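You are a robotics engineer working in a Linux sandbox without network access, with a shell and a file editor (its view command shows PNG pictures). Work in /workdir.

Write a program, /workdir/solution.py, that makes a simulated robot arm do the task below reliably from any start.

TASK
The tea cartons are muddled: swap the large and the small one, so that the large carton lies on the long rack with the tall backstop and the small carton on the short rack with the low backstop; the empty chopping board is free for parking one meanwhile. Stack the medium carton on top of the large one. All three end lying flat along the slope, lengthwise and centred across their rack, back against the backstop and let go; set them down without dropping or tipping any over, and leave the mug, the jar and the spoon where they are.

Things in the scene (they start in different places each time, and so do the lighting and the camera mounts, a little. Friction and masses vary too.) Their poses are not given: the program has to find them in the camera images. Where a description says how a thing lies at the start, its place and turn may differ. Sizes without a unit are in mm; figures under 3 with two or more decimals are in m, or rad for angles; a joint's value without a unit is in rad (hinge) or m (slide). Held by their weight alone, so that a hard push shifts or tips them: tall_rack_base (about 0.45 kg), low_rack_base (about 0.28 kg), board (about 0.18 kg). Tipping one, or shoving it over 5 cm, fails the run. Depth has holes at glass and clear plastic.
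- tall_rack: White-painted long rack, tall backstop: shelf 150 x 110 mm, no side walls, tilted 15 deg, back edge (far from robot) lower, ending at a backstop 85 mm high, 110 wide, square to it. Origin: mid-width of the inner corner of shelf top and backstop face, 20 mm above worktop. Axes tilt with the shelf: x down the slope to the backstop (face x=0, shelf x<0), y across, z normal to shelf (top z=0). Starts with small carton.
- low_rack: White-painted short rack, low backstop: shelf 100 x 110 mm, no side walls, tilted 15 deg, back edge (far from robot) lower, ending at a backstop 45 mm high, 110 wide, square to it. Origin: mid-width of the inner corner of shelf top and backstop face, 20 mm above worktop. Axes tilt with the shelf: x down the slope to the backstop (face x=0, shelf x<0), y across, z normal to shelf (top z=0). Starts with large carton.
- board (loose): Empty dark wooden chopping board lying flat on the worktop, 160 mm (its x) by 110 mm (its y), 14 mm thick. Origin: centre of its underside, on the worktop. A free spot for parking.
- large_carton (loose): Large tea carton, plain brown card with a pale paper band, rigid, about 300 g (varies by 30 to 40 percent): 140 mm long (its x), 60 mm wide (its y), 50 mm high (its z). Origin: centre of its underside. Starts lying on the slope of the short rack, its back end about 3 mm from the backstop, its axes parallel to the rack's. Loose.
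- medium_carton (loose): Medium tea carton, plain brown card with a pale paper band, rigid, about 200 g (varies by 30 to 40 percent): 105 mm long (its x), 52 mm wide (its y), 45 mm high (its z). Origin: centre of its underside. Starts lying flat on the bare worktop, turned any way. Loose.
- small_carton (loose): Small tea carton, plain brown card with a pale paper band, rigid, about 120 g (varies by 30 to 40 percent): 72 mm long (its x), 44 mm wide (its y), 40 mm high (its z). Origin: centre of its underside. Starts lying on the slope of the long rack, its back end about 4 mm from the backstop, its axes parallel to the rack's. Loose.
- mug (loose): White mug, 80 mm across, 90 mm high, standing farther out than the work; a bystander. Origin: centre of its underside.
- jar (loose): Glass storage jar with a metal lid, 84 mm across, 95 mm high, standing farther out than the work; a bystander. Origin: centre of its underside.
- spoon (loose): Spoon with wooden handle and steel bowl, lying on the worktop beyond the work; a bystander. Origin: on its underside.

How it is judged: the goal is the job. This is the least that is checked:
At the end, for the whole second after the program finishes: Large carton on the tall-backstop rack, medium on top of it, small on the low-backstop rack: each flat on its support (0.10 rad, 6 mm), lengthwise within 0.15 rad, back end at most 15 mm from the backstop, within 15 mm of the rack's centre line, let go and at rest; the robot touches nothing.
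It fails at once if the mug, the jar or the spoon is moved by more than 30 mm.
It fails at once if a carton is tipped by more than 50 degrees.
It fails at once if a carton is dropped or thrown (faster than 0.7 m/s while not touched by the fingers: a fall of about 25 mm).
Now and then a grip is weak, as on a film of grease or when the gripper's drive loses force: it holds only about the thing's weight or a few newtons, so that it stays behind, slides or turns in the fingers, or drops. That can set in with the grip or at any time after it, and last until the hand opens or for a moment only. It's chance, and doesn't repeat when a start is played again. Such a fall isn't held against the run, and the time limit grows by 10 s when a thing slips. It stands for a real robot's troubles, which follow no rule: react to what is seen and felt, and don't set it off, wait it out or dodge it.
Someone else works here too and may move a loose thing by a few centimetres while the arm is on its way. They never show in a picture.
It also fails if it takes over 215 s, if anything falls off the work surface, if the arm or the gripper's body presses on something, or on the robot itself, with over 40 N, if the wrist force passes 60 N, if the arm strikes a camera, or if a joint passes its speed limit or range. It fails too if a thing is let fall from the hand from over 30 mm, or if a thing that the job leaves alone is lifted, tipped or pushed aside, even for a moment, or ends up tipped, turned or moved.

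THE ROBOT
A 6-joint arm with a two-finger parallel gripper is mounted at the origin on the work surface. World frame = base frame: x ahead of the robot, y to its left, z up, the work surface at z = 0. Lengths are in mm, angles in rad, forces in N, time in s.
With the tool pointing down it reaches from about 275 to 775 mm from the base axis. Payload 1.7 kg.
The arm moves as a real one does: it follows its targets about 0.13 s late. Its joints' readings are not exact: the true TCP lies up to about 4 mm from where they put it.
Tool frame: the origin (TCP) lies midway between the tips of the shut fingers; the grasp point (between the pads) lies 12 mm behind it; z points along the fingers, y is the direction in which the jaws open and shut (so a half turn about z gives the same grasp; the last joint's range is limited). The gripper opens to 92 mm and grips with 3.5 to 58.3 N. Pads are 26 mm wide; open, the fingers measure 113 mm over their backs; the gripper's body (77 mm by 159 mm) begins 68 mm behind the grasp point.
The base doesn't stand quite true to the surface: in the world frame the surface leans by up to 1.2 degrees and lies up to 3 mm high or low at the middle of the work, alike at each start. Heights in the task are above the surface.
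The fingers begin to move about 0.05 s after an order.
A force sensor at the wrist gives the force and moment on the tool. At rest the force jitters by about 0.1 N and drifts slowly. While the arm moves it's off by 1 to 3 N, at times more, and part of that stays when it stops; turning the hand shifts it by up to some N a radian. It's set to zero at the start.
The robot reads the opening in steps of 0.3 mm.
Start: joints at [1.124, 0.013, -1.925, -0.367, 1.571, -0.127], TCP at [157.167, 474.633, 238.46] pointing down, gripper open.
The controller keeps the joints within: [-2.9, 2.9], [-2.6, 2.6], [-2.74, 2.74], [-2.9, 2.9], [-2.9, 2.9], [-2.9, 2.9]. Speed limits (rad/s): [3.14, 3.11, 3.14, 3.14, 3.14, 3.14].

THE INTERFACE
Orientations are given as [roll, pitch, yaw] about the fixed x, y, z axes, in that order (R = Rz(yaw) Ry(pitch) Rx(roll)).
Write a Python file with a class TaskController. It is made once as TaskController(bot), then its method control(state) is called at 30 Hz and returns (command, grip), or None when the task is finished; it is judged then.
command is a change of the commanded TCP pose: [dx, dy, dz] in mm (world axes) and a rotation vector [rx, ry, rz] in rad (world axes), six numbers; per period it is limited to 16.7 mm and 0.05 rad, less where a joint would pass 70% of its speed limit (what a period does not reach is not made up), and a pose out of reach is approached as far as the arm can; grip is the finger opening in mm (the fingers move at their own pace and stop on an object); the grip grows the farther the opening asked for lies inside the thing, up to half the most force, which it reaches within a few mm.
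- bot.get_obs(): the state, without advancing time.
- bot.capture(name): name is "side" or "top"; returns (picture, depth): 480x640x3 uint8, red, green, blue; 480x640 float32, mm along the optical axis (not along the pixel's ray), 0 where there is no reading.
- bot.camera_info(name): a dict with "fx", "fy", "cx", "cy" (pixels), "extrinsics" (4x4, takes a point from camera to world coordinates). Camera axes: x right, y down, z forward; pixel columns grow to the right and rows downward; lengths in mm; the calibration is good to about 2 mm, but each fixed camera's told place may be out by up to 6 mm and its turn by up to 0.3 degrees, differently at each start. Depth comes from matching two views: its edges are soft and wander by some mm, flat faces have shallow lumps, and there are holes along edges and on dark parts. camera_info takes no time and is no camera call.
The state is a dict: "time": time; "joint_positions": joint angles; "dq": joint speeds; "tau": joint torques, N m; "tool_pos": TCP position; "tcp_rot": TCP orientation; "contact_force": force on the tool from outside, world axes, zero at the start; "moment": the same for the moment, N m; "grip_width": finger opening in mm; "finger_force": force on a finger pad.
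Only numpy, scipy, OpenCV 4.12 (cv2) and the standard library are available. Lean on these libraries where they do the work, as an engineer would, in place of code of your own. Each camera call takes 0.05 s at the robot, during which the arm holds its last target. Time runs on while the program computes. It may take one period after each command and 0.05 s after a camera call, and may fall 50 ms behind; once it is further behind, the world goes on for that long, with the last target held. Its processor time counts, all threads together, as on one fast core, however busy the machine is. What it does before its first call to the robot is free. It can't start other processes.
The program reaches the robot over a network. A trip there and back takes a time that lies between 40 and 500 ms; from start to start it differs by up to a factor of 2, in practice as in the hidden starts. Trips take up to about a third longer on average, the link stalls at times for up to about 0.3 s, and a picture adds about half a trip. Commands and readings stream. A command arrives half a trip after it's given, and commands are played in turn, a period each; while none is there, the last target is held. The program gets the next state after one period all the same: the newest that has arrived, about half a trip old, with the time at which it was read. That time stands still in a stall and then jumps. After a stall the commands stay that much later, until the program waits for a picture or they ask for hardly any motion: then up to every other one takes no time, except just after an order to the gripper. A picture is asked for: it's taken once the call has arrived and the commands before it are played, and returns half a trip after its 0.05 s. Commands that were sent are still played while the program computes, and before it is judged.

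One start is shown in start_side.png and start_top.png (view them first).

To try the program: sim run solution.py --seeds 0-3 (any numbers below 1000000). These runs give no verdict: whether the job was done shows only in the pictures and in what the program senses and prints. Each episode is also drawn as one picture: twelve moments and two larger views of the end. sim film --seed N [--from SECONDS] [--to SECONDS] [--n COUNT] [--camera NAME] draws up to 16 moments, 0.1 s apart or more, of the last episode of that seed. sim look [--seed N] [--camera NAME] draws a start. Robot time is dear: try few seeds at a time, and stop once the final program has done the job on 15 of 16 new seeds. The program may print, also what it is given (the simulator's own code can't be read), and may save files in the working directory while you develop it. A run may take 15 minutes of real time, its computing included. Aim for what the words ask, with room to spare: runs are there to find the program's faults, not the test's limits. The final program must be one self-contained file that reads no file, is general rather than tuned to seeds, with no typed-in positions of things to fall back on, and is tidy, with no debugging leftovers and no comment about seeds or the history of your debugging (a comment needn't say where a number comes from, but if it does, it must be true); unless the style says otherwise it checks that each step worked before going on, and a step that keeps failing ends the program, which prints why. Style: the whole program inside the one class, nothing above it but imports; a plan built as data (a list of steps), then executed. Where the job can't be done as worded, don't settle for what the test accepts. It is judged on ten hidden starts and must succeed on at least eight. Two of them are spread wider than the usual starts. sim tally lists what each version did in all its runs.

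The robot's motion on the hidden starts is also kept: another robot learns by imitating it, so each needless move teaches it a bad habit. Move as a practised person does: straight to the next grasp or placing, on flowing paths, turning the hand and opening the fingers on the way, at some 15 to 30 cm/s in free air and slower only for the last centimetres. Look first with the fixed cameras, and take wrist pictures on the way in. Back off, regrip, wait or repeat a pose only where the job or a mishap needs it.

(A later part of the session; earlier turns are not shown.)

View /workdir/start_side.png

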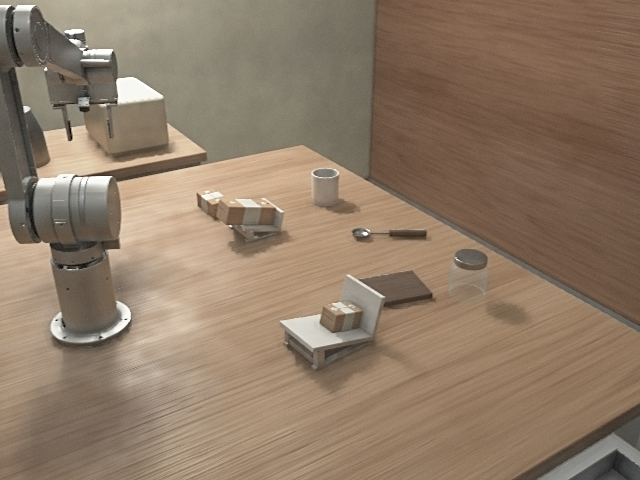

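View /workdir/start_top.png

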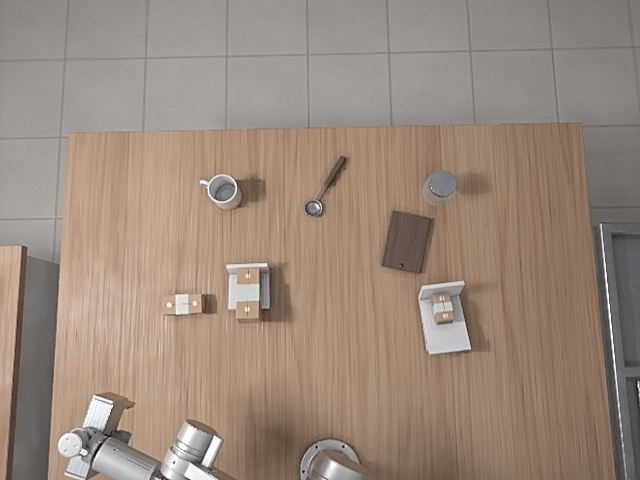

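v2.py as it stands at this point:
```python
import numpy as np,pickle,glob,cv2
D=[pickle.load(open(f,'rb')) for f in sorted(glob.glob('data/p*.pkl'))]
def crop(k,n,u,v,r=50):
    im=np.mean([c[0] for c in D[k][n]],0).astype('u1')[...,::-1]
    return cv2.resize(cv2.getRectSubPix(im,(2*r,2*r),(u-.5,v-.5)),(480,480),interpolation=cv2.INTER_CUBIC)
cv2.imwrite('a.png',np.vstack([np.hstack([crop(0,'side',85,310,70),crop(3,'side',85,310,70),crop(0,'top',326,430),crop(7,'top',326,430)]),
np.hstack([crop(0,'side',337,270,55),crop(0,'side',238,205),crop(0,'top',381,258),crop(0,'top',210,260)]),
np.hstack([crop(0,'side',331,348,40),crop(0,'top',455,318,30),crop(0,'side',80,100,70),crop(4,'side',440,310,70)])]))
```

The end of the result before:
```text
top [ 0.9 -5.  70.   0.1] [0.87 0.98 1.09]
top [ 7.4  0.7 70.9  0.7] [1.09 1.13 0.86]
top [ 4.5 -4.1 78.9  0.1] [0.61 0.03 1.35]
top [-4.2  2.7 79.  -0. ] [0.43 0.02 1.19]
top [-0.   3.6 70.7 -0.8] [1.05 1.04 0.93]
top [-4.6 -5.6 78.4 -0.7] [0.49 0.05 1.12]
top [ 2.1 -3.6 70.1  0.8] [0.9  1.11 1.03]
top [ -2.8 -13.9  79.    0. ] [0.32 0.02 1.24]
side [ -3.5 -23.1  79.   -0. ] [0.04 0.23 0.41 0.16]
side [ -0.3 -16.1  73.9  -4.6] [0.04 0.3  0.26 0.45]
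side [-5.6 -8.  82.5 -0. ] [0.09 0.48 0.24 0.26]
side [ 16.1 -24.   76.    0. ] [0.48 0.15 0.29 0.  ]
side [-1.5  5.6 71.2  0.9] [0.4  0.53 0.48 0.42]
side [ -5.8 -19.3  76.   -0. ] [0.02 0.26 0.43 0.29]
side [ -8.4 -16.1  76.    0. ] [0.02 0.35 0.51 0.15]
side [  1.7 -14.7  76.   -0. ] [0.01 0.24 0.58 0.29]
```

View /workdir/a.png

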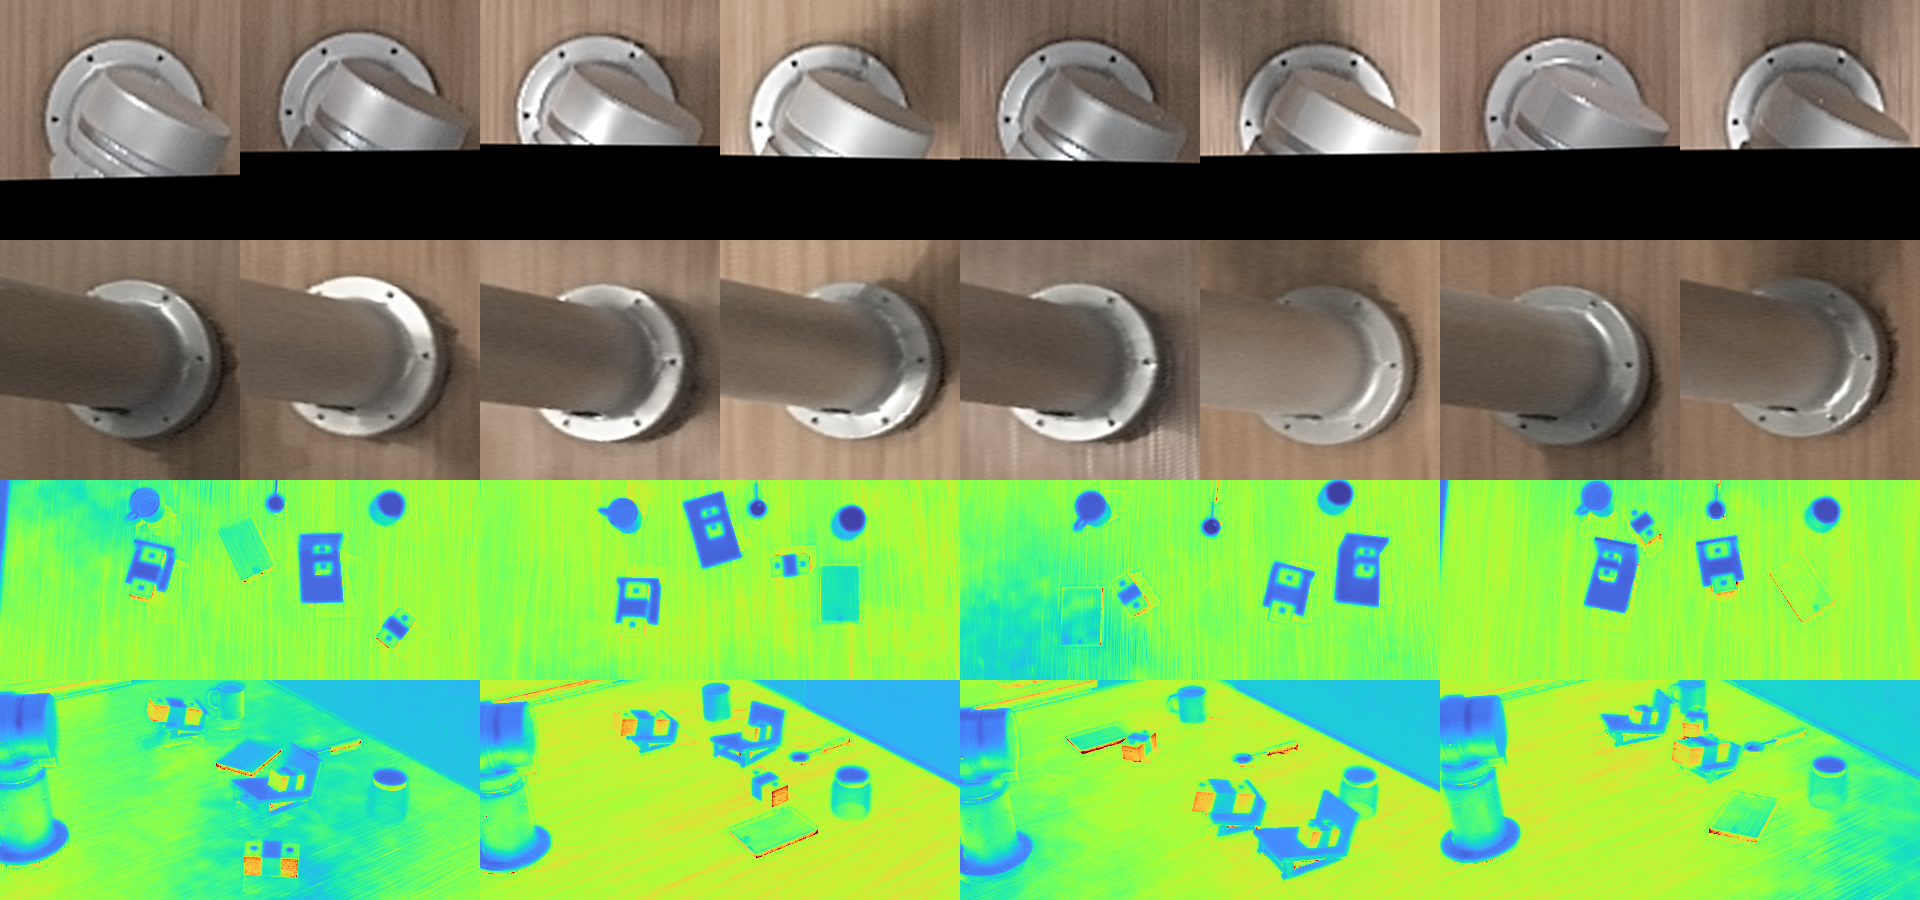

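```bash
cd /workdir; cat > solution.py <<'E'
import itertools
from types import SimpleNamespace

import cv2
import numpy as np
from scipy import ndimage
from scipy.interpolate import BSpline
from scipy.optimize import approx_fprime
from scipy.spatial.transform import Rotation


class TaskController:
    """Swaps the large and the small tea carton and stacks the medium one on the large one.

    The scene is a tree of frames (table > rack > shelf > carton, tool > carton, cameras) that
    carry box models. Things are searched for in depth and colour, then fitted to the pictures'
    edges. The plan is a list of pick and place steps. Each step is a generator of commands and
    raises Mishap if its check fails; the scene is then looked at again and a new plan is made.
    Units are mm, rad, N and s; poses are 4x4 matrices.
    """

    # The things.
    CARTONS = {"large": (140, 60, 50), "medium": (105, 52, 45), "small": (72, 44, 40)}
    RACKS = {"tall": (150, 85, "small"), "low": (100, 45, "large")}  # shelf, backstop, first load
    GOAL = {"large": "tall shelf", "small": "low shelf", "medium": "large"}
    BOARD = (160, 110, 14)
    SLOPE = np.radians(15)
    RACK_WIDTH, RACK_CORNER, PLANK = 110, 20, 8
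    BAND = 0.34  # share of a carton's length under the paper band
    BYSTANDER_HEIGHT = 95

    # The robot.
    PERIOD = 1 / 30
    PAD_DEPTH = 12
    MAX_OPENING = 92
    FLANGE_RADIUS, BOLT_RADIUS, BOLT_HEIGHT = 80, 70.5, 10
    BOLTS_IN_VIEW = {"top": (-30, 30, 90), "side": (150, 210, 270, 330)}  # degrees round the base

    # The way of working.
    FREE_SPEED, NEAR_SPEED, TOUCH_SPEED = 280, 100, 6
    TURN_SPEED, ACCELERATION = 1.1, 700
    SQUEEZE = 15
    BUMP_FORCE = 20
    MAX_FAILURES = 4

    class Mishap(Exception):
        """A step did not work; looking again and retrying may help."""

    class Hopeless(Exception):
        """The job cannot be finished."""

    def __init__(self, bot):
        self.bot = bot
        self.models = self._build_models()
        self.parent, self.local = {}, {}
        self.bystanders = np.empty((0, 3))
        self.free_spot = None
        self.state = self.target = None
        self.grip = self.MAX_OPENING
        self.held = self.unchecked = None
        self.job = self._run()

    def control(self, state):
        self.state = state
        return next(self.job, None)

    # ------------------------------------------------------------------ plan

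    def _run(self):
        """Execute the plan, and plan anew after each mishap."""
        actions = {"pick": self._pick, "place": self._place, "finish": self._finish}
        failures = {}
        self.target = self._tool_pose()
        try:
            self._survey()
            plan = self._plan()
            while plan:
                step = plan.pop(0)
                try:
                    yield from actions[step[0]](*step[1:])
                except self.Mishap as mishap:
                    print(f"{self.state['time']:.1f} s, step {step}: {mishap}")
                    failures[step] = failures.get(step, 0) + 1
                    if failures[step] >= self.MAX_FAILURES:
                        raise self.Hopeless(f"step {step} keeps failing: {mishap}")
                    yield from self._recover()
                    plan = self._plan()
            print("Done: all three cartons are seen in place.")
        except self.Hopeless as reason:
            print(f"Stopped: {reason}")

    def _plan(self):
        """The list of steps that leads from the scene as last seen to the goal."""
        lies_on = {carton: self.parent[carton] for carton in self.CARTONS}
        done = {carton for carton in self.CARTONS if self._in_place(carton)}
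        steps = []

        def move(carton, support):
            steps.extend([("pick", carton, support), ("place", carton, support)])
            lies_on[carton] = support
            done.discard(carton)

        for carton, support in self.GOAL.items():
            if carton in done:
                continue
            for other in reversed(self.CARTONS):
                if other != carton and lies_on[other] in (carton, support):
                    move(other, "table" if "board" in lies_on.values() else "board")
            move(carton, support)
        return steps + [("finish",)]

    def _destination(self, carton, support):
        """The world pose at which a carton is to lie on a support."""
        if support == "table":
            return self.free_spot
        if support == "board":
            board = self._world("board")
            heading = self._world("tall rack")[:3, 0] + self._world("low rack")[:3, 0]
            x, y, _ = heading @ board[:3, :3]
            return board @ self._pose(z=self.BOARD[2], rz=np.arctan2(y, x))
        height = 0
        if support in self.CARTONS:
            height, support = self.CARTONS[support][2], self.GOAL[support]
        return self._world(support) @ self._pose(x=-self.CARTONS[carton][0] / 2, z=height)

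    def _in_place(self, carton):
        support = self.GOAL[carton]
        error = np.linalg.inv(self._destination(carton, support)) @ self._world(carton)
        return (self.parent[carton] == support and np.abs(error[:3, 3]).max() < 8
                and abs(error[1, 0]) < 0.09 and error[2, 2] > np.cos(0.07))

    # ----------------------------------------------------------------- steps

    def _pick(self, carton, support):
        """Go over the carton, see whether it still lies there, and take hold of it."""
        _, width, height = self.CARTONS[carton]
        for _ in range(self.MAX_FAILURES):
            grasp, opening = self._choose_grasp(carton, support)
            expected = self._world(carton)
            hover = self._pose(z=height - grasp[2, 3] + 18) @ expected @ grasp
            yield from self._travel(hover, opening)
            views = yield from self._look()
            self._check_last_placing(views)
            if not self._track(carton, views):
                break
            print(f"The {carton} carton has been moved; following it.")
        else:
            raise self.Mishap("the carton does not stay where it is seen")
        yield from self._curve([self._world(carton) @ grasp], self.NEAR_SPEED)
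        yield from self._close(width)
        self._set("tool", None, self._tool_pose())
        self._attach(carton, "tool", self._world(carton))
        self.held = carton

    def _place(self, carton, support):
        """Carry the carton over its place, see how it sits in the hand, and set it down by feel."""
        on_rack = support == self.GOAL[carton]

        def tool_at(gap, height):
            offset = self._pose(x=-gap if on_rack else 0, z=height)
            return self._destination(carton, support) @ offset @ np.linalg.inv(self.local[carton])

        yield from self._travel(tool_at(16, 24))
        views = yield from self._look()
        self._track_held(views)
        if support != "table":
            self._track(support, views)
        yield from self._curve([tool_at(10, 6), tool_at(2.5, 3)], self.NEAR_SPEED)
        axes = self._destination(carton, support)[:3, :3]
        if on_rack:
            yield from self._touch(axes[:, 0], 4, 1.0)
        if not (yield from self._touch(-axes[:, 2], 14, 2.0)):
            raise self.Mishap("felt nothing under the carton")
        self._set("tool", None, self._tool_pose())
        self._attach(carton, support, self._world(carton), flat=True)
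        yield from self._release()
        self.unchecked = carton if on_rack else None

    def _finish(self):
        """Lift the hand clear and check the result."""
        yield from self._curve([self._pose(z=80) @ self.target], self.FREE_SPEED)
        views = yield from self._look()
        for carton in self.CARTONS:
            self.unchecked = carton
            self._check_last_placing(views)

    def _check_last_placing(self, views):
        carton, self.unchecked = self.unchecked, None
        if carton:
            self._track(carton, views)
            if not self._in_place(carton):
                raise self.Mishap(f"the {carton} carton does not lie as it should")

    def _recover(self):
        """Free the hand, take the arm out of the cameras' way and find everything again."""
        if self.held and self._holding():
            if not (yield from self._touch(np.array([0, 0, -1.0]), self.target[2, 3], 3.0)):
                raise self.Hopeless("found nothing to set the carton down on")
        if self.held:
            self._set("tool", None, self._tool_pose())
            self._attach(self.held, "table", self._world(self.held))
        yield from self._release()
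        self.unchecked = None
        yield from self._travel(self._lookout(), guarded=False)
        views = yield from self._look(("top", "side"))
        self._find_again(views)

    def _lookout(self):
        """A drawn-in tool pose nearby at which the hand hides no carton from the top camera."""
        camera = self._world("top")[:3, 3]
        spots = np.array([self._world(carton)[:3, 3] for carton in self.CARTONS]) * [1, 1, 0]
        sight = np.vstack([spots + (camera - spots) * z / camera[2] for z in (250, 375, 500)])

        def cost(pose):
            gap = np.linalg.norm(sight[:, :2] - pose[:2, 3], axis=1).min()
            return np.linalg.norm(pose[:2, 3] - self.target[:2, 3]) + 10 * max(0, 170 - gap)

        return min((self._pose(rz=bearing) @ self._pose(x=310, z=200, rx=np.pi)
                    for bearing in np.linspace(-1.3, 1.3, 27)), key=cost)

    # ---------------------------------------------------- grasps and clearance

    def _choose_grasp(self, carton, support):
        """The tool pose in the carton's frame, and the opening, with room at both ends of the trip.

        A carton is alike end for end, so this also settles which end is to face the backstop.
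        The favoured grasp leans by the racks' slope, which keeps the hand upright over them.
        """
        length, width, height = self.CARTONS[carton]
        start, end = self._world(carton), self._destination(carton, support)
        around = [self._obstacles(carton, near=pose) for pose in (start, end)]
        bearing = np.arctan2(start[1, 3], start[0, 3])
        options = []
        for flip in (0, np.pi):
            lying = start @ self._pose(rz=flip)
            yaw = self._coordinates(lying @ self._pose(rx=np.pi))[3]
            turning = (abs(yaw - self._coordinates(self.target)[3])
                       + abs(yaw - np.arctan2(end[1, 0], end[0, 0])))
            if abs(yaw - bearing) > 2.3:
                continue
            for lean, shift, rise, slack in itertools.product(
                    (1, 0, 2, -1), (0, -0.1, 0.1, -0.2, 0.2), (0, 8), (32, 18)):
                grasp = (self._pose(x=shift * length, z=height / 2 + 4 + rise, ry=-lean * self.SLOPE)
                         @ self._pose(z=-self.PAD_DEPTH, rx=np.pi))
                cost = turning + 4 * abs(lean - 1) + 40 * abs(shift) + rise / 2 + (32 - slack) / 5
                for tool in (lying @ grasp, end @ grasp):
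                    wrist = tool[:3, 3] - 250 * tool[:3, 2]
                    cost += max(0, abs(np.hypot(*wrist[:2]) - 520) - 220)
                    cost += 100 * max(0, tool[2, 2] + np.cos(0.45))
                options.append((cost, lying, grasp, width + slack))
        best = (np.inf,)
        for cost, lying, grasp, opening in sorted(options, key=lambda option: option[0]):
            if cost >= best[0]:
                break
            for pose, points in zip((lying, end), around):
                cost += 3 * max(0, 7 - self._clearance(pose @ grasp, opening, points))
            if cost < best[0]:
                best = (cost, lying, grasp, opening)
        self._attach(carton, self.parent[carton], best[1])
        return best[2:]

    def _obstacles(self, without, near=None):
        """Points on everything but one carton, optionally only those near a pose."""
        points = np.vstack([self.bystanders] + [self._apply(self._world(name), model.points)
                                                for name, model in self.models.items()
                                                if name != without])
        if near is None:
            return points
        return points[np.linalg.norm(points[:, :2] - near[:2, 3], axis=1) < 170]

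    def _clearance(self, tool, opening, points):
        """Least distance of the points from the fingers, the (padded) body and a held carton."""
        points = self._apply(np.linalg.inv(tool), points)
        points = points[np.abs(points[:, :2]).max(axis=1) < 130]
        half = opening / 2
        hand = np.array([[(-13, half, -80), (13, half + 11, 0)],
                         [(-13, -half - 11, -80), (13, -half, 0)],
                         [(-46, -87, -300), (46, 87, -73)]])
        distance = self._box_distance(points, hand).min(initial=100)
        if self.held:
            points = self._apply(np.linalg.inv(self.local[self.held]), points)
            distance = self._box_distance(points, self.models[self.held].boxes).min(initial=distance)
        return distance

    # ---------------------------------------------------------------- motion

    def _travel(self, goal, opening=None, guarded=True):
        """Move to the goal in the lowest arch that clears everything, opening the hand on the way."""
        start, end = self._coordinates(self.target), self._coordinates(goal)
        span = np.linalg.norm(end[:2] - start[:2])
        knots = start + np.outer([0, 0, 0.35, 0.65, 1, 1], end - start)
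        for knot in knots[2:4]:
            knot[:2] *= max(1, 340 / np.hypot(*knot[:2]))
        points = self._obstacles(self.held)
        lowest = max(start[2], end[2]) + min(25, span / 6)
        for height in lowest + np.arange(0, 136, 15):
            knots[1:5, 2] = height
            path = self._spline(knots, 40)
            room = np.array([self._clearance(self._from_coordinates(at), self.state["grip_width"],
                                             points) for at in path])
            wanted = np.minimum(*(room[i] - 3 + 0.15 * np.linalg.norm(path[:, :3] - path[i, :3], axis=1)
                                  for i in (0, -1)))
            if np.all(room >= np.minimum(wanted, 22)):
                break
        yield from self._follow(self._spline(knots), self.FREE_SPEED, opening, guarded)

    def _curve(self, poses, speed):
        """Move to the last pose, drawn towards the ones before it."""
        knots = np.array([self._coordinates(pose) for pose in [self.target, *poses]])
        yield from self._follow(self._spline(knots), speed)

    def _follow(self, path, speed, opening=None, guarded=True):
        """Run along a path from rest to rest within the speed and acceleration limits."""
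        moves = np.diff(path, axis=0) * np.repeat([1, speed / self.TURN_SPEED], 3)
        lengths = np.linalg.norm(moves, axis=1) + 1e-9
        along = np.r_[0, np.cumsum(lengths)]
        bend = np.linalg.norm(np.diff(moves / lengths[:, None], axis=0), axis=1) / lengths[1:]
        squared = np.r_[0, np.minimum(speed ** 2, 1.5 * self.ACCELERATION / (bend + 1e-9)), 0]
        pace = np.sqrt((squared + 2 * self.ACCELERATION * np.abs(along[:, None] - along)).min(axis=1))
        times = np.r_[0, np.cumsum(2 * lengths / (pace[1:] + pace[:-1]))]
        ticks = np.arange(-self.PERIOD, times[-1] + 3 * self.PERIOD, self.PERIOD)
        calm, first_grip = self.state["contact_force"], self.grip
        for reached in ndimage.uniform_filter1d(np.interp(ticks, times, along), 5, mode="nearest"):
            if opening is not None:
                self.grip = np.interp(reached / along[-1], (0.3, 0.6), (first_grip, opening))
            yield self._command(self._from_coordinates([np.interp(reached, along, c) for c in path.T]))
            if self.held and not self._holding():
                raise self.Mishap("the carton slipped out of the fingers")
            if guarded and np.linalg.norm(self.state["contact_force"] - calm) > self.BUMP_FORCE:
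                yield from self._curve([self._pose(z=5) @ self._tool_pose()], self.FREE_SPEED)
                raise self.Mishap("the hand bumped into something")

    def _touch(self, direction, reach, force):
        """Creep in a direction until something resists with this force; tell whether it did."""
        calm, origin = self.state["contact_force"], self.target
        gone, waited = 0, 0
        while waited < 0.4:
            felt = (self.state["tool_pos"] - origin[:3, 3]) @ direction
            if (calm - self.state["contact_force"]) @ direction > force:
                yield self._command(self._pose(*direction * np.clip(felt, gone - 4, gone)) @ origin)
                return True
            gone = min(reach, gone + self.TOUCH_SPEED * self.PERIOD)
            waited += self.PERIOD * (gone >= reach)
            yield self._command(self._pose(*direction * gone) @ origin)
        return False

    def _close(self, width):
        self.grip = width - self.SQUEEZE
        for _ in range(60):
            yield from self._hold(1)
            if self.state["finger_force"] > 15:
                break
        if abs(self.state["grip_width"] - width) > 3:
            raise self.Mishap(f"the fingers stopped at {self.state['grip_width']:.0f} mm, not {width}")

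    def _release(self):
        width = self.CARTONS[self.held][1] if self.held else self.state["grip_width"]
        self.held = None
        self.grip = min(self.MAX_OPENING, width + 26)
        yield from self._hold(12)

    def _holding(self):
        return self.state["grip_width"] > self.CARTONS[self.held][1] - self.SQUEEZE / 2

    def _hold(self, periods):
        for _ in range(periods):
            yield self._command(self.target)

    def _command(self, pose):
        turn = Rotation.from_matrix(pose[:3, :3] @ self.target[:3, :3].T).as_rotvec()
        shift = pose[:3, 3] - self.target[:3, 3]
        self.target = pose
        return np.r_[shift, turn], float(self.grip)

    def _tool_pose(self):
        pose = self._pose(*self.state["tool_pos"])
        pose[:3, :3] = Rotation.from_euler("xyz", self.state["tcp_rot"]).as_matrix()
        return pose

    # --------------------------------------------------------------- looking

    def _look(self, cameras=("side",)):
        """Let the arm come to rest, then take pictures."""
        yield from self._hold(4)
        views = [self._capture(camera) for camera in cameras]
        self.state = self.bot.get_obs()
        self._set("tool", None, self.target)
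        return views

    def _capture(self, camera):
        """A view: smoothed depth, and colour as log brightness and brownness (log red over blue)."""
        picture, depth = self.bot.capture(camera)
        info = self.bot.camera_info(camera)
        if camera not in self.local:
            self._set(camera, None, np.array(info["extrinsics"], float))
        red, green, blue = cv2.split(cv2.log(picture.astype(np.float32) + 10))
        return SimpleNamespace(camera=camera, depth=cv2.medianBlur(depth, 3), bright=green,
                               brown=red - blue, colour=picture.astype(np.float32),
                               focal=np.array([info["fx"], info["fy"]]),
                               centre=np.array([info["cx"], info["cy"]]))

    def _survey(self):
        """Find the table and all things, and correct the cameras' told poses in the same fit."""
        views = top, _ = [self._capture(camera) for camera in ("top", "side")]
        self._set("table", None, np.eye(4))
        free = {view.camera: (3, 3, 3, 0.003, 0.003, 0.003) for view in views}
        free["table"] = (0, 0, 10, 0.02, 0.02, 0)
        told = {view.camera: self.local[view.camera] for view in views}
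        anchors = [anchor(view) for view in views for anchor in (self._bolt_anchor, self._table_anchor)]
        self._fit(free, [], views, anchors, windows=(1, 1))

        cloud = self._work_cloud(top)
        for rack, (length, _, carton) in self.RACKS.items():
            shelf = self._pose(z=self.RACK_CORNER, ry=self.SLOPE)
            load = self._pose(x=-self.CARTONS[carton][0] / 2 - 3)
            self._set(f"{rack} shelf", f"{rack} rack", shelf)
            self._set(carton, f"{rack} shelf", load)
            self._detect(f"{rack} rack", [f"{rack} shelf", carton], views, cloud, np.arange(-1, 1.1, 0.2),
                         self._apply(shelf @ load, np.array([0, 0, self.CARTONS[carton][2]])))
            self._search(carton, [carton], views, self._grid(x=(4, 2), y=(24, 8)))
        for name, size in (("medium", self.CARTONS["medium"]), ("board", self.BOARD)):
            self._detect(name, [name], views, cloud, np.arange(0, np.pi, 0.22), (0, 0, size[2]))

        for name in ("tall rack", "low rack", "board", *self.CARTONS):
            free[name] = (10, 10, 0, 0, 0, 0.2)
        self._fit(free, self.models, views, anchors, windows=(3, 2.5, 2, 1.5, 1, 1), prior=told)
        for name in self.models:
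            if self._evidence(name, views)[1] < 0.3:
                raise self.Hopeless(f"cannot find '{name}' in the pictures")
        self.free_spot = self._world("medium")

        tall = self._apply(self._world("table"), cloud[cloud[:, 2] > 35])
        for name, model in self.models.items():
            inside = self._apply(np.linalg.inv(self._world(name)), tall)
            tall = tall[self._box_distance(inside[:, :2], model.boxes[..., :2]) > 16]
        self.bystanders = np.c_[tall[:, :2], np.full(len(tall), self.BYSTANDER_HEIGHT)]

    def _detect(self, node, names, views, cloud, yaws, landmark):
        """Search the table for a thing, trying every spot as high as a landmark point on it."""
        spots = cloud[np.abs(cloud[:, 2] - landmark[2]) < 4, :2]
        spots, counts = np.unique(np.round(spots / 14) * 14, axis=0, return_counts=True)
        spots = spots[counts >= 3]
        if not len(spots):
            raise self.Hopeless(f"cannot find '{node}' in the pictures")
        turns = np.array([self._pose(rz=yaw) @ self._pose(x=-landmark[0]) for yaw in yaws])
        self._set(node, "table", np.eye(4))
        self._search(node, names, views[:1], np.vstack([self._pose(*spot) @ turns for spot in spots]))
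        self._home_in(node, names, views)

    def _home_in(self, node, names, views):
        for scale in (1, 0.4):
            self._search(node, names, views,
                         self._grid(x=(8 * scale, 2), y=(8 * scale, 2), rz=(0.14 * scale, 2)))

    def _track(self, name, views):
        """Update where a thing lies on its support; tell whether it has moved."""
        node = self.parent[name] if name.endswith("shelf") else name
        before = self.local[node]
        while True:
            self.local[node] = before
            score = np.prod(self._evidence(name, views))
            if node == name:
                self._search(node, [name], views, self._grid(x=(60, 6), y=(60, 6), rz=(0.6, 3)))
                self._home_in(node, [name], views)
            stayed = np.prod(self._evidence(name, views)) < score + 0.12
            if stayed:
                self.local[node] = before
            seen, match = self._evidence(name, views)
            if len(views) > 1 or (stayed and seen > 0.4 and match > 0.4):
                break
            views.append(self._capture("top"))
        if seen < 0.15:
            return not stayed
        if match < 0.3:
            raise self.Mishap(f"'{name}' is not where it was")
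        spread = 2 if stayed else 8
        self._fit({node: (spread, spread, 0, 0, 0, spread / 60)}, [name], views)
        change = np.linalg.inv(before) @ self.local[node]
        return np.hypot(*change[:2, 3]) > 8 or abs(change[1, 0]) > 0.15

    def _track_held(self, views):
        """Update how the carton sits between the pads, where it can slide and turn."""
        carton, before = self.held, self.local[self.held]
        score = np.prod(self._evidence(carton, views))
        for scale, steps in ((1, 5), (0.2, 3)):
            self._search(carton, [carton], views, self._grid(
                x=(30 * scale, steps), z=(20 * scale, steps), ry=(0.6 * scale, steps)))
        stayed = np.prod(self._evidence(carton, views)) < score + 0.12
        if stayed:
            self.local[carton] = before
        self._fit({carton: (4, 1.5, 4, 0, 0.05, 0)}, [carton], views)

    def _find_again(self, views):
        """After a mishap, find each carton wherever and however it has come to lie."""
        lost = []
        for name in self.models:
            try:
                if name in self.CARTONS and np.prod(self._evidence(name, views)) < 0.2:
                    lost.append(name)
                else:
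                    self._track(name, views)
            except self.Mishap as mishap:
                if name not in self.CARTONS:
                    raise self.Hopeless(str(mishap))
                lost.append(name)
        for carton in list(lost):
            cloud = self._work_cloud(views[0])
            cloud = self._apply(self._world("table"), cloud[cloud[:, 2] > 28])
            for name in self.models.keys() - lost:
                inside = self._apply(np.linalg.inv(self._world(name)), cloud)
                cloud = cloud[self._box_distance(inside, self.models[name].boxes) > 9]
            self._find_carton(carton, views, cloud)
            lost.remove(carton)

    def _find_carton(self, carton, views, cloud):
        """Try the carton's top face on every patch of the cloud, then see what it lies on."""
        height = self.CARTONS[carton][2]
        turns = np.array([self._pose(z=-height, rz=yaw) for yaw in np.arange(0, np.pi, 0.2)])
        guesses = []
        for spot in cloud[np.unique(np.round(cloud[:, :2] / 10), axis=0, return_index=True)[1]]:
            patch = cloud[np.linalg.norm(cloud - spot, axis=1) < 22] - spot
            if len(patch) > 30:
                dx, dy, dz = np.linalg.lstsq(np.c_[patch[:, :2], np.ones(len(patch))], patch[:, 2],
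                                             rcond=None)[0]
                guesses.append(self._pose(*spot + [0, 0, dz], np.arctan(dy), -np.arctan(dx)) @ turns)
        if not guesses:
            raise self.Hopeless(f"cannot find the {carton} carton any more")
        self._set(carton, None, np.eye(4))
        self._search(carton, [carton], views, np.vstack(guesses))
        pivot = self._pose(z=height)
        for _ in range(2):
            self._home_in(carton, [carton], views)
            self._search(carton, [carton], views,
                         pivot @ self._grid(z=(3, 2), rx=(0.12, 2), ry=(0.12, 2)) @ np.linalg.inv(pivot))
        self._fit({carton: (5, 5, 5, 0.1, 0.1, 0.1)}, [carton], views)
        if self._evidence(carton, views)[1] < 0.3:
            raise self.Hopeless(f"cannot find the {carton} carton any more")

        pose, below = self._world(carton), []
        for name in ("table", *self.models.keys() - {carton}):
            local = np.linalg.inv(self._world(name)) @ pose
            gap = local[2, 3] - self._deck(name)
            if name == "table" or (gap > -15 and self._box_distance(
                    local[None, :2, 3], self.models[name].boxes[..., :2])[0] < 15):
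                below.append((gap, local[2, 2], name))
        gap, upright, support = min(below)
        self._attach(carton, support, pose, flat=abs(gap) < 4 and upright > np.cos(0.09))

    # ------------------------------------------------ matching models to views

    def _search(self, node, names, views, moves):
        """Give a frame that one of the moves with which the named things match the views best."""
        frame = self._world(node)
        score = sum(self._match(name, frame @ moves @ (np.linalg.inv(frame) @ self._world(name)), view)[0]
                    for name in names for view in views)
        self.local[node] = self.local[node] @ moves[np.argmax(score)]

    def _evidence(self, name, views):
        """The share of a thing that is in sight, and how well that share matches (at most 1)."""
        score, seen = np.mean([self._match(name, self._world(name)[None], view) for view in views],
                              axis=(0, 2))
        return seen, score / (seen + 1e-6)

    def _match(self, name, poses, view):
        """Per pose: the agreement of the model's surface with depth and colour, and its seen share."""
        model = self.models[name]
        poses = (np.linalg.inv(self._world(view.camera)) @ poses).astype(np.float32)
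        eyes = -np.einsum("nij,ni->nj", poses[:, :3, :3], poses[:, :3, 3])
        facing = np.maximum(eyes / np.linalg.norm(eyes, axis=1, keepdims=True) @ model.normals.T, 0)
        use = np.flatnonzero(facing.max(axis=0) > 0.15)[::3 if len(poses) > 500 else 1]
        facing = facing[:, use]
        x, y, z = (poses[:, i, :3] @ model.points[use].T + poses[:, i, 3:] for i in range(3))
        rows, columns = view.depth.shape
        column = np.clip(x / z * float(view.focal[0]) + float(view.centre[0] + 0.5), 0, columns - 1)
        row = np.clip(y / z * float(view.focal[1]) + float(view.centre[1] + 0.5), 0, rows - 1)
        pixel = row.astype(np.int32) * columns + column.astype(np.int32)
        behind = (view.depth.take(pixel) - z) * np.maximum(facing, 0.45)
        there = np.exp(-np.minimum((behind / 9) ** 2, 20))
        missing = (1 - there) * (behind > 0)
        colour = np.clip((view.brown.take(pixel) - 0.28) * 10, -1, 1) * model.brown[use]
        agreement = there * (1 - 0.7 * (np.abs(model.brown[use]) - colour)) - missing
        weight = facing / (facing.sum(axis=1, keepdims=True) + 1e-6)
        return (weight * agreement).sum(axis=1), (weight * (there + missing)).sum(axis=1)

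    def _fit(self, free, names, views, anchors=(), windows=(2.5, 1.5, 1, 1), prior=None):
        """Gauss-Newton fit of frames to the named things' edges and depth and to the anchors.

        `free` gives each frame's expected error along its six axes, 0 for an axis that is fixed;
        `windows` gives, per round, how many pixels away an edge is looked for.
        """
        spread = np.array(list(free.values()), float)
        origin = {**self.local, **(prior or {})}
        unknowns = np.array([self._pose_vector(np.linalg.inv(origin[node]) @ self.local[node])
                             for node in free])[spread > 0] / spread[spread > 0]

        def residuals(values, terms):
            moves = spread.copy()
            moves[spread > 0] *= values
            for node, move in zip(free, moves):
                self.local[node] = origin[node] @ self._pose(*move)
            return np.concatenate([values] + [term() for term in terms])

        for window in windows:
            terms = list(anchors)
            for name, view in itertools.product(names, views):
                terms += [self._edge_term(name, view, window), self._depth_term(name, view)]
            error = residuals(unknowns, terms)
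            weight = 1 / np.sqrt(1 + (error / (1.5 * window)) ** 2)
            weight[:len(unknowns)] = 1
            jacobian = approx_fprime(unknowns, residuals, 1e-3, terms)
            unknowns = unknowns - np.linalg.lstsq(jacobian * weight[:, None], error * weight, rcond=None)[0]
            residuals(unknowns, [])

    def _edge_term(self, name, view, window):
        """Find the picture's edge beside each visible piece of model edge; return their residuals."""
        model, pose = self.models[name], self._in_camera(name, view)
        pieces = model.edges[self._visible(name, model.edges.mean(axis=1), view)]
        if not len(pieces):
            return lambda: np.empty(0)
        pixels = self._project(view, self._apply(pose, pieces))
        along = pixels[:, -1] - pixels[:, 0]
        length = np.linalg.norm(along, axis=1) + 1e-6
        normal = along[:, ::-1] * [1, -1] / length[:, None]
        offsets = np.arange(-6, 6.1, 0.25)
        probes = pixels[:, :, None] + offsets[:, None] * normal[:, None, None]
        profile = cv2.remap(view.colour, probes.reshape(len(pieces), -1, 2).astype(np.float32), None,
                            cv2.INTER_CUBIC).reshape(*probes.shape[:3], 3).mean(axis=1)
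        slope = 4 * ndimage.gaussian_filter1d(profile, 2, axis=1, order=1)
        strength = np.hypot(slope[..., 1], 2 * (slope[..., 0] - slope[..., 2]))
        peaks = strength * (strength == ndimage.maximum_filter1d(strength, 5, axis=1))
        best = 1 + np.argmax((np.sqrt(peaks) * np.exp(-0.5 * (offsets / window) ** 2))[:, 1:-1], axis=1)
        left, peak, right = (strength[np.arange(len(best)), best + i] for i in (-1, 0, 1))
        offset = offsets[best] + 0.125 * np.clip((right - left) / (2 * peak - left - right + 1e-6), -1, 1)
        middles = pieces.mean(axis=1)
        found = self._project(view, self._apply(pose, middles)) + offset[:, None] * normal
        gain = normal * (np.minimum(peak / 15, 1) * np.minimum(length / 3, 1) / 0.5)[:, None]
        return lambda: ((self._project(view, self._apply(self._in_camera(name, view), middles)) - found)
                        * gain).sum(axis=1)

    def _depth_term(self, name, view):
        """Residuals of the measured depth from the inner parts of the model's visible faces."""
        model = self.models[name]
        use = np.flatnonzero(model.inner)
        use = use[self._visible(name, model.points[use], view)]
        points, normals = model.points[use], model.normals[use]
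        expected = self._apply(self._in_camera(name, view), points)
        depth = self._sample(view.depth, self._project(view, expected), order=0)
        measured = expected * (depth / expected[:, 2])[:, None]
        gain = normals * (np.abs(depth - expected[:, 2]) < 25)[:, None] / 10
        return lambda: ((self._apply(np.linalg.inv(self._in_camera(name, view)), measured) - points)
                        * gain).sum(axis=1)

    def _visible(self, name, points, view):
        """Which of a thing's points neither a model nor anything else in the depth picture hides."""
        points = self._apply(self._in_camera(name, view), points)
        depth = self._sample(view.depth, self._project(view, points), order=0)
        visible = (depth == 0) | (depth > points[:, 2] - 35)
        solids = {other: model.boxes for other, model in self.models.items()}
        if self.held:
            half = self.CARTONS[self.held][1] / 2
            solids["tool"] = np.array([[(-16, half, -80), (16, half + 12, 3)],
                                       [(-16, -half - 12, -80), (16, -half, 3)]])
        for other, boxes in solids.items():
            camera = np.linalg.inv(self._in_camera(other, view))
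            rays = points @ camera[:3, :3].T + 1e-9
            cuts = (boxes + [[0.3], [-0.3]] - camera[:3, 3]) / rays[:, None, None]
            enter, leave = cuts.min(axis=2).max(axis=2), cuts.max(axis=2).min(axis=2)
            visible &= ~((enter < leave) & (enter < 1)).any(axis=1)
        return visible

    def _bolt_anchor(self, view):
        """Residuals of the bolt holes in the robot's base flange, which tie a camera to the robot."""
        def ring(radius, degrees):
            angles = np.radians(degrees)
            points = np.c_[radius * np.cos(angles), radius * np.sin(angles),
                           np.full(len(angles), self.BOLT_HEIGHT)]
            return self._project(view, self._apply(self._in_camera(None, view), points))

        def square(reach, step):
            return np.mgrid[-reach:reach + step:step, -reach:reach + step:step].reshape(2, -1).T[:, None]

        bolts = self.BOLTS_IN_VIEW[view.camera]
        arc = np.linspace(bolts[0], bolts[-1], 16)
        dark = cv2.morphologyEx(view.bright, cv2.MORPH_BLACKHAT, np.ones((5, 5)))
        dark = np.sqrt(cv2.GaussianBlur(dark, (0, 0), 0.8))
        holes, shifts = ring(self.BOLT_RADIUS, bolts), square(10, 0.5)
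        outside, inside = (self._sample(view.brown, ring(self.FLANGE_RADIUS + margin, arc) + shifts)
                           for margin in (8, -4))
        score = self._sample(dark, holes + shifts).mean(axis=1) + (outside - inside).mean(axis=1)
        holes = holes + shifts[np.argmax(score)]
        for _ in range(3):
            patch = holes + square(1.5, 0.5)
            mass = self._sample(dark, patch)[..., None] ** 6 + 1e-12
            holes = (patch * mass).sum(axis=0) / mass.sum(axis=0)
        gain = (self._sample(dark, holes) > 0.4)[:, None] / 0.3
        return lambda: ((ring(self.BOLT_RADIUS, bolts) - holes) * gain).ravel()

    def _table_anchor(self, view):
        """Residuals of the bare worktop's depth from the table frame."""
        points = self._work_cloud(view, stride=8)
        points = points[np.abs(points[:, 2]) < 30]
        design, bare = np.c_[points[:, :2], np.ones(len(points))], np.ones(len(points), bool)
        for limit in (12, 8, 7):
            plane = np.linalg.lstsq(design[bare], points[bare, 2], rcond=None)[0]
            bare = np.abs(design @ plane - points[:, 2]) < limit
        points = self._apply(self._in_camera("table", view), points[bare])
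        gain = 2 / np.sqrt(len(points))
        return lambda: self._apply(np.linalg.inv(self._in_camera("table", view)), points)[:, 2] * gain

    def _work_cloud(self, view, stride=2):
        """A view's depth points over the work area, in the table's frame."""
        rows, columns = np.indices(view.depth.shape)[:, ::stride, ::stride].reshape(2, -1)
        rays = np.c_[(np.c_[columns, rows] - view.centre) / view.focal, np.ones(len(rows))]
        points = self._apply(np.linalg.inv(self._in_camera("table", view)),
                             rays * view.depth[rows, columns, None])
        x, y, z = points.T
        return points[(x > 50) & (np.hypot(x, y) > 220) & (np.hypot(x, y) < 880) & (z > -30) & (z < 175)]

    @staticmethod
    def _project(view, points):
        return points[..., :2] / points[..., 2:] * view.focal + view.centre

    @staticmethod
    def _sample(image, pixels, order=1):
        return ndimage.map_coordinates(image, [pixels[..., 1], pixels[..., 0]], order=order)

    # ---------------------------------------------------------------- models

    def _build_models(self):
        def block(length, width, height):
            return [(-length / 2, -width / 2, 0), (length / 2, width / 2, height)]

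        models, half = {}, self.RACK_WIDTH / 2
        for rack, (length, height, _) in self.RACKS.items():
            models[f"{rack} shelf"] = self._model([[(-length, -half, -self.PLANK), (0, half, 0)],
                                                   [(0, -half, -self.PLANK), (self.PLANK, half, height)]],
                                                  spacing=12, brown=-1)
        models["board"] = self._model([block(*self.BOARD)], spacing=10, brown=0)
        for carton, size in self.CARTONS.items():
            models[carton] = self._model([block(*size)], spacing=size[0] / 15, brown=1,
                                         band=self.BAND * size[0] / 2)
        return models

    @staticmethod
    def _model(boxes, spacing, brown, band=0):
        """Surface points and edge pieces of boxes; `brown` is 1 for card, -1 for white, 0 for either."""
        boxes = np.array(boxes, float)
        scatter = np.random.default_rng(0)
        points, normals, inner, lines = [], [], [], []
        for box, axis in itertools.product(boxes, range(3)):
            size = box[1] - box[0]
            across = np.eye(3)[axis]
            cells = np.where(across, 1, np.maximum(np.round(size / spacing), 1)).astype(int)
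            grid = np.indices(cells).reshape(3, -1).T
            for side in (0, 1):
                face = box[0] + (grid + scatter.uniform(0.1, 0.9, grid.shape)) / cells * size
                face[:, axis] = box[side, axis]
                points.extend(face)
                normals.extend([across * (2 * side - 1)] * len(face))
                inner.extend(np.delete(np.minimum(face - box[0], box[1] - face), axis, 1).min(axis=1) > 10)
            stations = [list(limits) for limits in box.T]
            stations[0] += [-band, band] if band else []
            stations[axis] = [box[0, axis]]
            lines += [(start, across * size) for start in itertools.product(*stations)]
        edges = []
        for start, run in lines:
            count = max(1, round(np.linalg.norm(run) / 13))
            edges.extend((start + np.outer((np.arange(5 * count) + 0.5) / (5 * count), run)).reshape(-1, 5, 3))
        order = scatter.permutation(len(points))
        points = np.float32(points)[order]
        return SimpleNamespace(boxes=boxes, points=points, normals=np.float32(normals)[order],
                               inner=np.array(inner)[order], edges=np.array(edges),
                               brown=np.float32(np.where(np.abs(points[:, 0]) < band, -1, brown)))

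    def _deck(self, support):
        """The height, in a support's frame, of the face that things lie on."""
        return self.models[support].boxes[0, 1, 2] if support in self.models else 0

    # ---------------------------------------------------- frames and geometry

    def _set(self, node, parent, local):
        self.parent[node], self.local[node] = parent, local

    def _attach(self, node, parent, pose, flat=False):
        """Hang a frame with this world pose under a parent, optionally laid flat on it."""
        local = np.linalg.inv(self._world(parent)) @ pose
        if flat:
            local = self._pose(*local[:2, 3], self._deck(parent), rz=np.arctan2(local[1, 0], local[0, 0]))
        self._set(node, parent, local)

    def _world(self, node):
        return np.eye(4) if node is None else self._world(self.parent[node]) @ self.local[node]

    def _in_camera(self, node, view):
        return np.linalg.inv(self.local[view.camera]) @ self._world(node)

    @staticmethod
    def _pose(x=0, y=0, z=0, rx=0, ry=0, rz=0):
        """The pose with this position and rotation vector."""
        pose = np.eye(4)
        pose[:3, :3] = cv2.Rodrigues(np.array([rx, ry, rz], float))[0]
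        pose[:3, 3] = x, y, z
        return pose

    @staticmethod
    def _pose_vector(pose):
        return np.r_[pose[:3, 3], Rotation.from_matrix(pose[:3, :3]).as_rotvec()]

    @staticmethod
    def _grid(**axes):
        """All moves on a grid; each named axis is given as (reach, steps to either side)."""
        ranges = [np.linspace(-reach, reach, 2 * steps + 1)
                  for reach, steps in (axes.get(axis, (0, 0)) for axis in ("x", "y", "z", "rx", "ry", "rz"))]
        vectors = np.stack(np.meshgrid(*ranges), axis=-1).reshape(-1, 6)
        moves = np.tile(np.eye(4), (len(vectors), 1, 1))
        moves[:, :3, :3] = Rotation.from_rotvec(vectors[:, 3:]).as_matrix()
        moves[:, :3, 3] = vectors[:, :3]
        return moves

    @staticmethod
    def _coordinates(tool):
        """Position, and yaw, pitch and roll from pointing down; yaw is unwound about the arm's bearing."""
        yaw, pitch, roll = Rotation.from_matrix(tool[:3, :3] * [1, -1, -1]).as_euler("ZYX")
        yaw = np.unwrap([np.arctan2(tool[1, 3], tool[0, 3]), yaw])[1]
        return np.r_[tool[:3, 3], yaw, pitch, roll]

    @staticmethod
    def _from_coordinates(coordinates):
        tool = np.eye(4)
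        tool[:3, :3] = Rotation.from_euler("ZYX", coordinates[3:]).as_matrix() * [1, -1, -1]
        tool[:3, 3] = coordinates[:3]
        return tool

    @staticmethod
    def _spline(knots, samples=200):
        degree = min(2, len(knots) - 1)
        breaks = np.pad(np.linspace(0, 1, len(knots) - degree + 1), degree, mode="edge")
        return BSpline(breaks, knots, degree)(np.linspace(0, 1, samples))

    @staticmethod
    def _apply(pose, points):
        return points @ pose[:3, :3].T + pose[:3, 3]

    @staticmethod
    def _box_distance(points, boxes):
        """Signed distance of each point from the nearest of some axis-aligned boxes."""
        excess = np.maximum(boxes[:, 0] - points[:, None], points[:, None] - boxes[:, 1])
        return (np.linalg.norm(np.maximum(excess, 0), axis=2) + np.minimum(excess.max(axis=2), 0)).min(axis=1)
E
cat > off.py <<'E'
import os; os.environ['OPENBLAS_NUM_THREADS']='1'
import numpy as np,pickle,glob,cv2,time,sys
from solution import TaskController as TC
np.set_printoptions(precision=1,suppress=True,linewidth=200)
class Bot:
    def __init__(s,d,k=0): s.d=d;s.k=k
    def capture(s,n): return s.d[n][s.k]
    def camera_info(s,n): return s.d[n+'_i']
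def tile(c,v,name,r=40,S=320):
    ctr=np.round(c._project(v,c._apply(c._in_camera(name,v),c.models[name].points.mean(0))));k=S/2/r
    M=np.array([[k,0,S/2-k*ctr[0]],[0,k,S/2-k*ctr[1]]])
    im=cv2.warpAffine(v.colour.astype('u1')[...,::-1].copy(),M,(S,S),flags=cv2.INTER_CUBIC)
    for n,m in c.models.items():
        e=m.edges.mean(1);e=e[c._visible(n,e,v)]
        for p in c._project(v,c._apply(c._in_camera(n,v),e)): cv2.circle(im,tuple(np.round(p*k+M[:,2]).astype(int).tolist()),1,(0,0,255) if n in c.CARTONS else (255,0,0),-1)
    return im
def pv(T): return TC._pose_vector(T)*[1,1,1,57.3,57.3,57.3]
if __name__=='__main__':
  rows=[]
  for f in sorted(glob.glob('data/p*.pkl')):
    d=pickle.load(open(f,'rb'));c=TC(Bot(d));t=time.process_time();c._survey();t=time.process_time()-t
    V=[c._capture(n) for n in('top','side')]
    print('t %.2f'%t,'table',pv(c.local['table']@c._pose(500))[2:5].round(2).tolist(),'S',pv(c.local['small'])[[0,1,5]]+[36,0,0],'L',pv(c.local['large'])[[0,1,5]]+[70,0,0],[pv(np.linalg.inv(d[n+'_i']['extrinsics'])@c.local[n]) for n in('top','side')],len(c.bystanders))
    print('   ',[ (n,np.round([c._evidence(n,[v]) for v in V],2).ravel().tolist()) for n in c.models]); print('   ',[c._bolt_anchor(v)()*.3 for v in V],[ (lambda r:round(r.sum()/2/np.sqrt(len(r)),1))(c._table_anchor(v)()) for v in V])
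    rows.append(np.hstack([tile(c,v,n,r) for n,r in(('tall shelf',50),('large',42),('medium',32)) for v in V]))
  cv2.imwrite('a.png',np.vstack(rows[:4]));cv2.imwrite('b.png',np.vstack(rows[4:8]))
E
python3 off.py
```

View /workdir/a.png

```text
Traceback (most recent call last):
  File "/workdir/off.py", line 21, in <module>
    d=pickle.load(open(f,'rb'));c=TC(Bot(d));t=time.process_time();c._survey();t=time.process_time()-t
                                                                   ~~~~~~~~~^^
  File "/workdir/solution.py", line 429, in _survey
    raise self.Hopeless(f"cannot find '{name}' in the pictures")
solution.TaskController.Hopeless: cannot find 'medium' in the pictures
```

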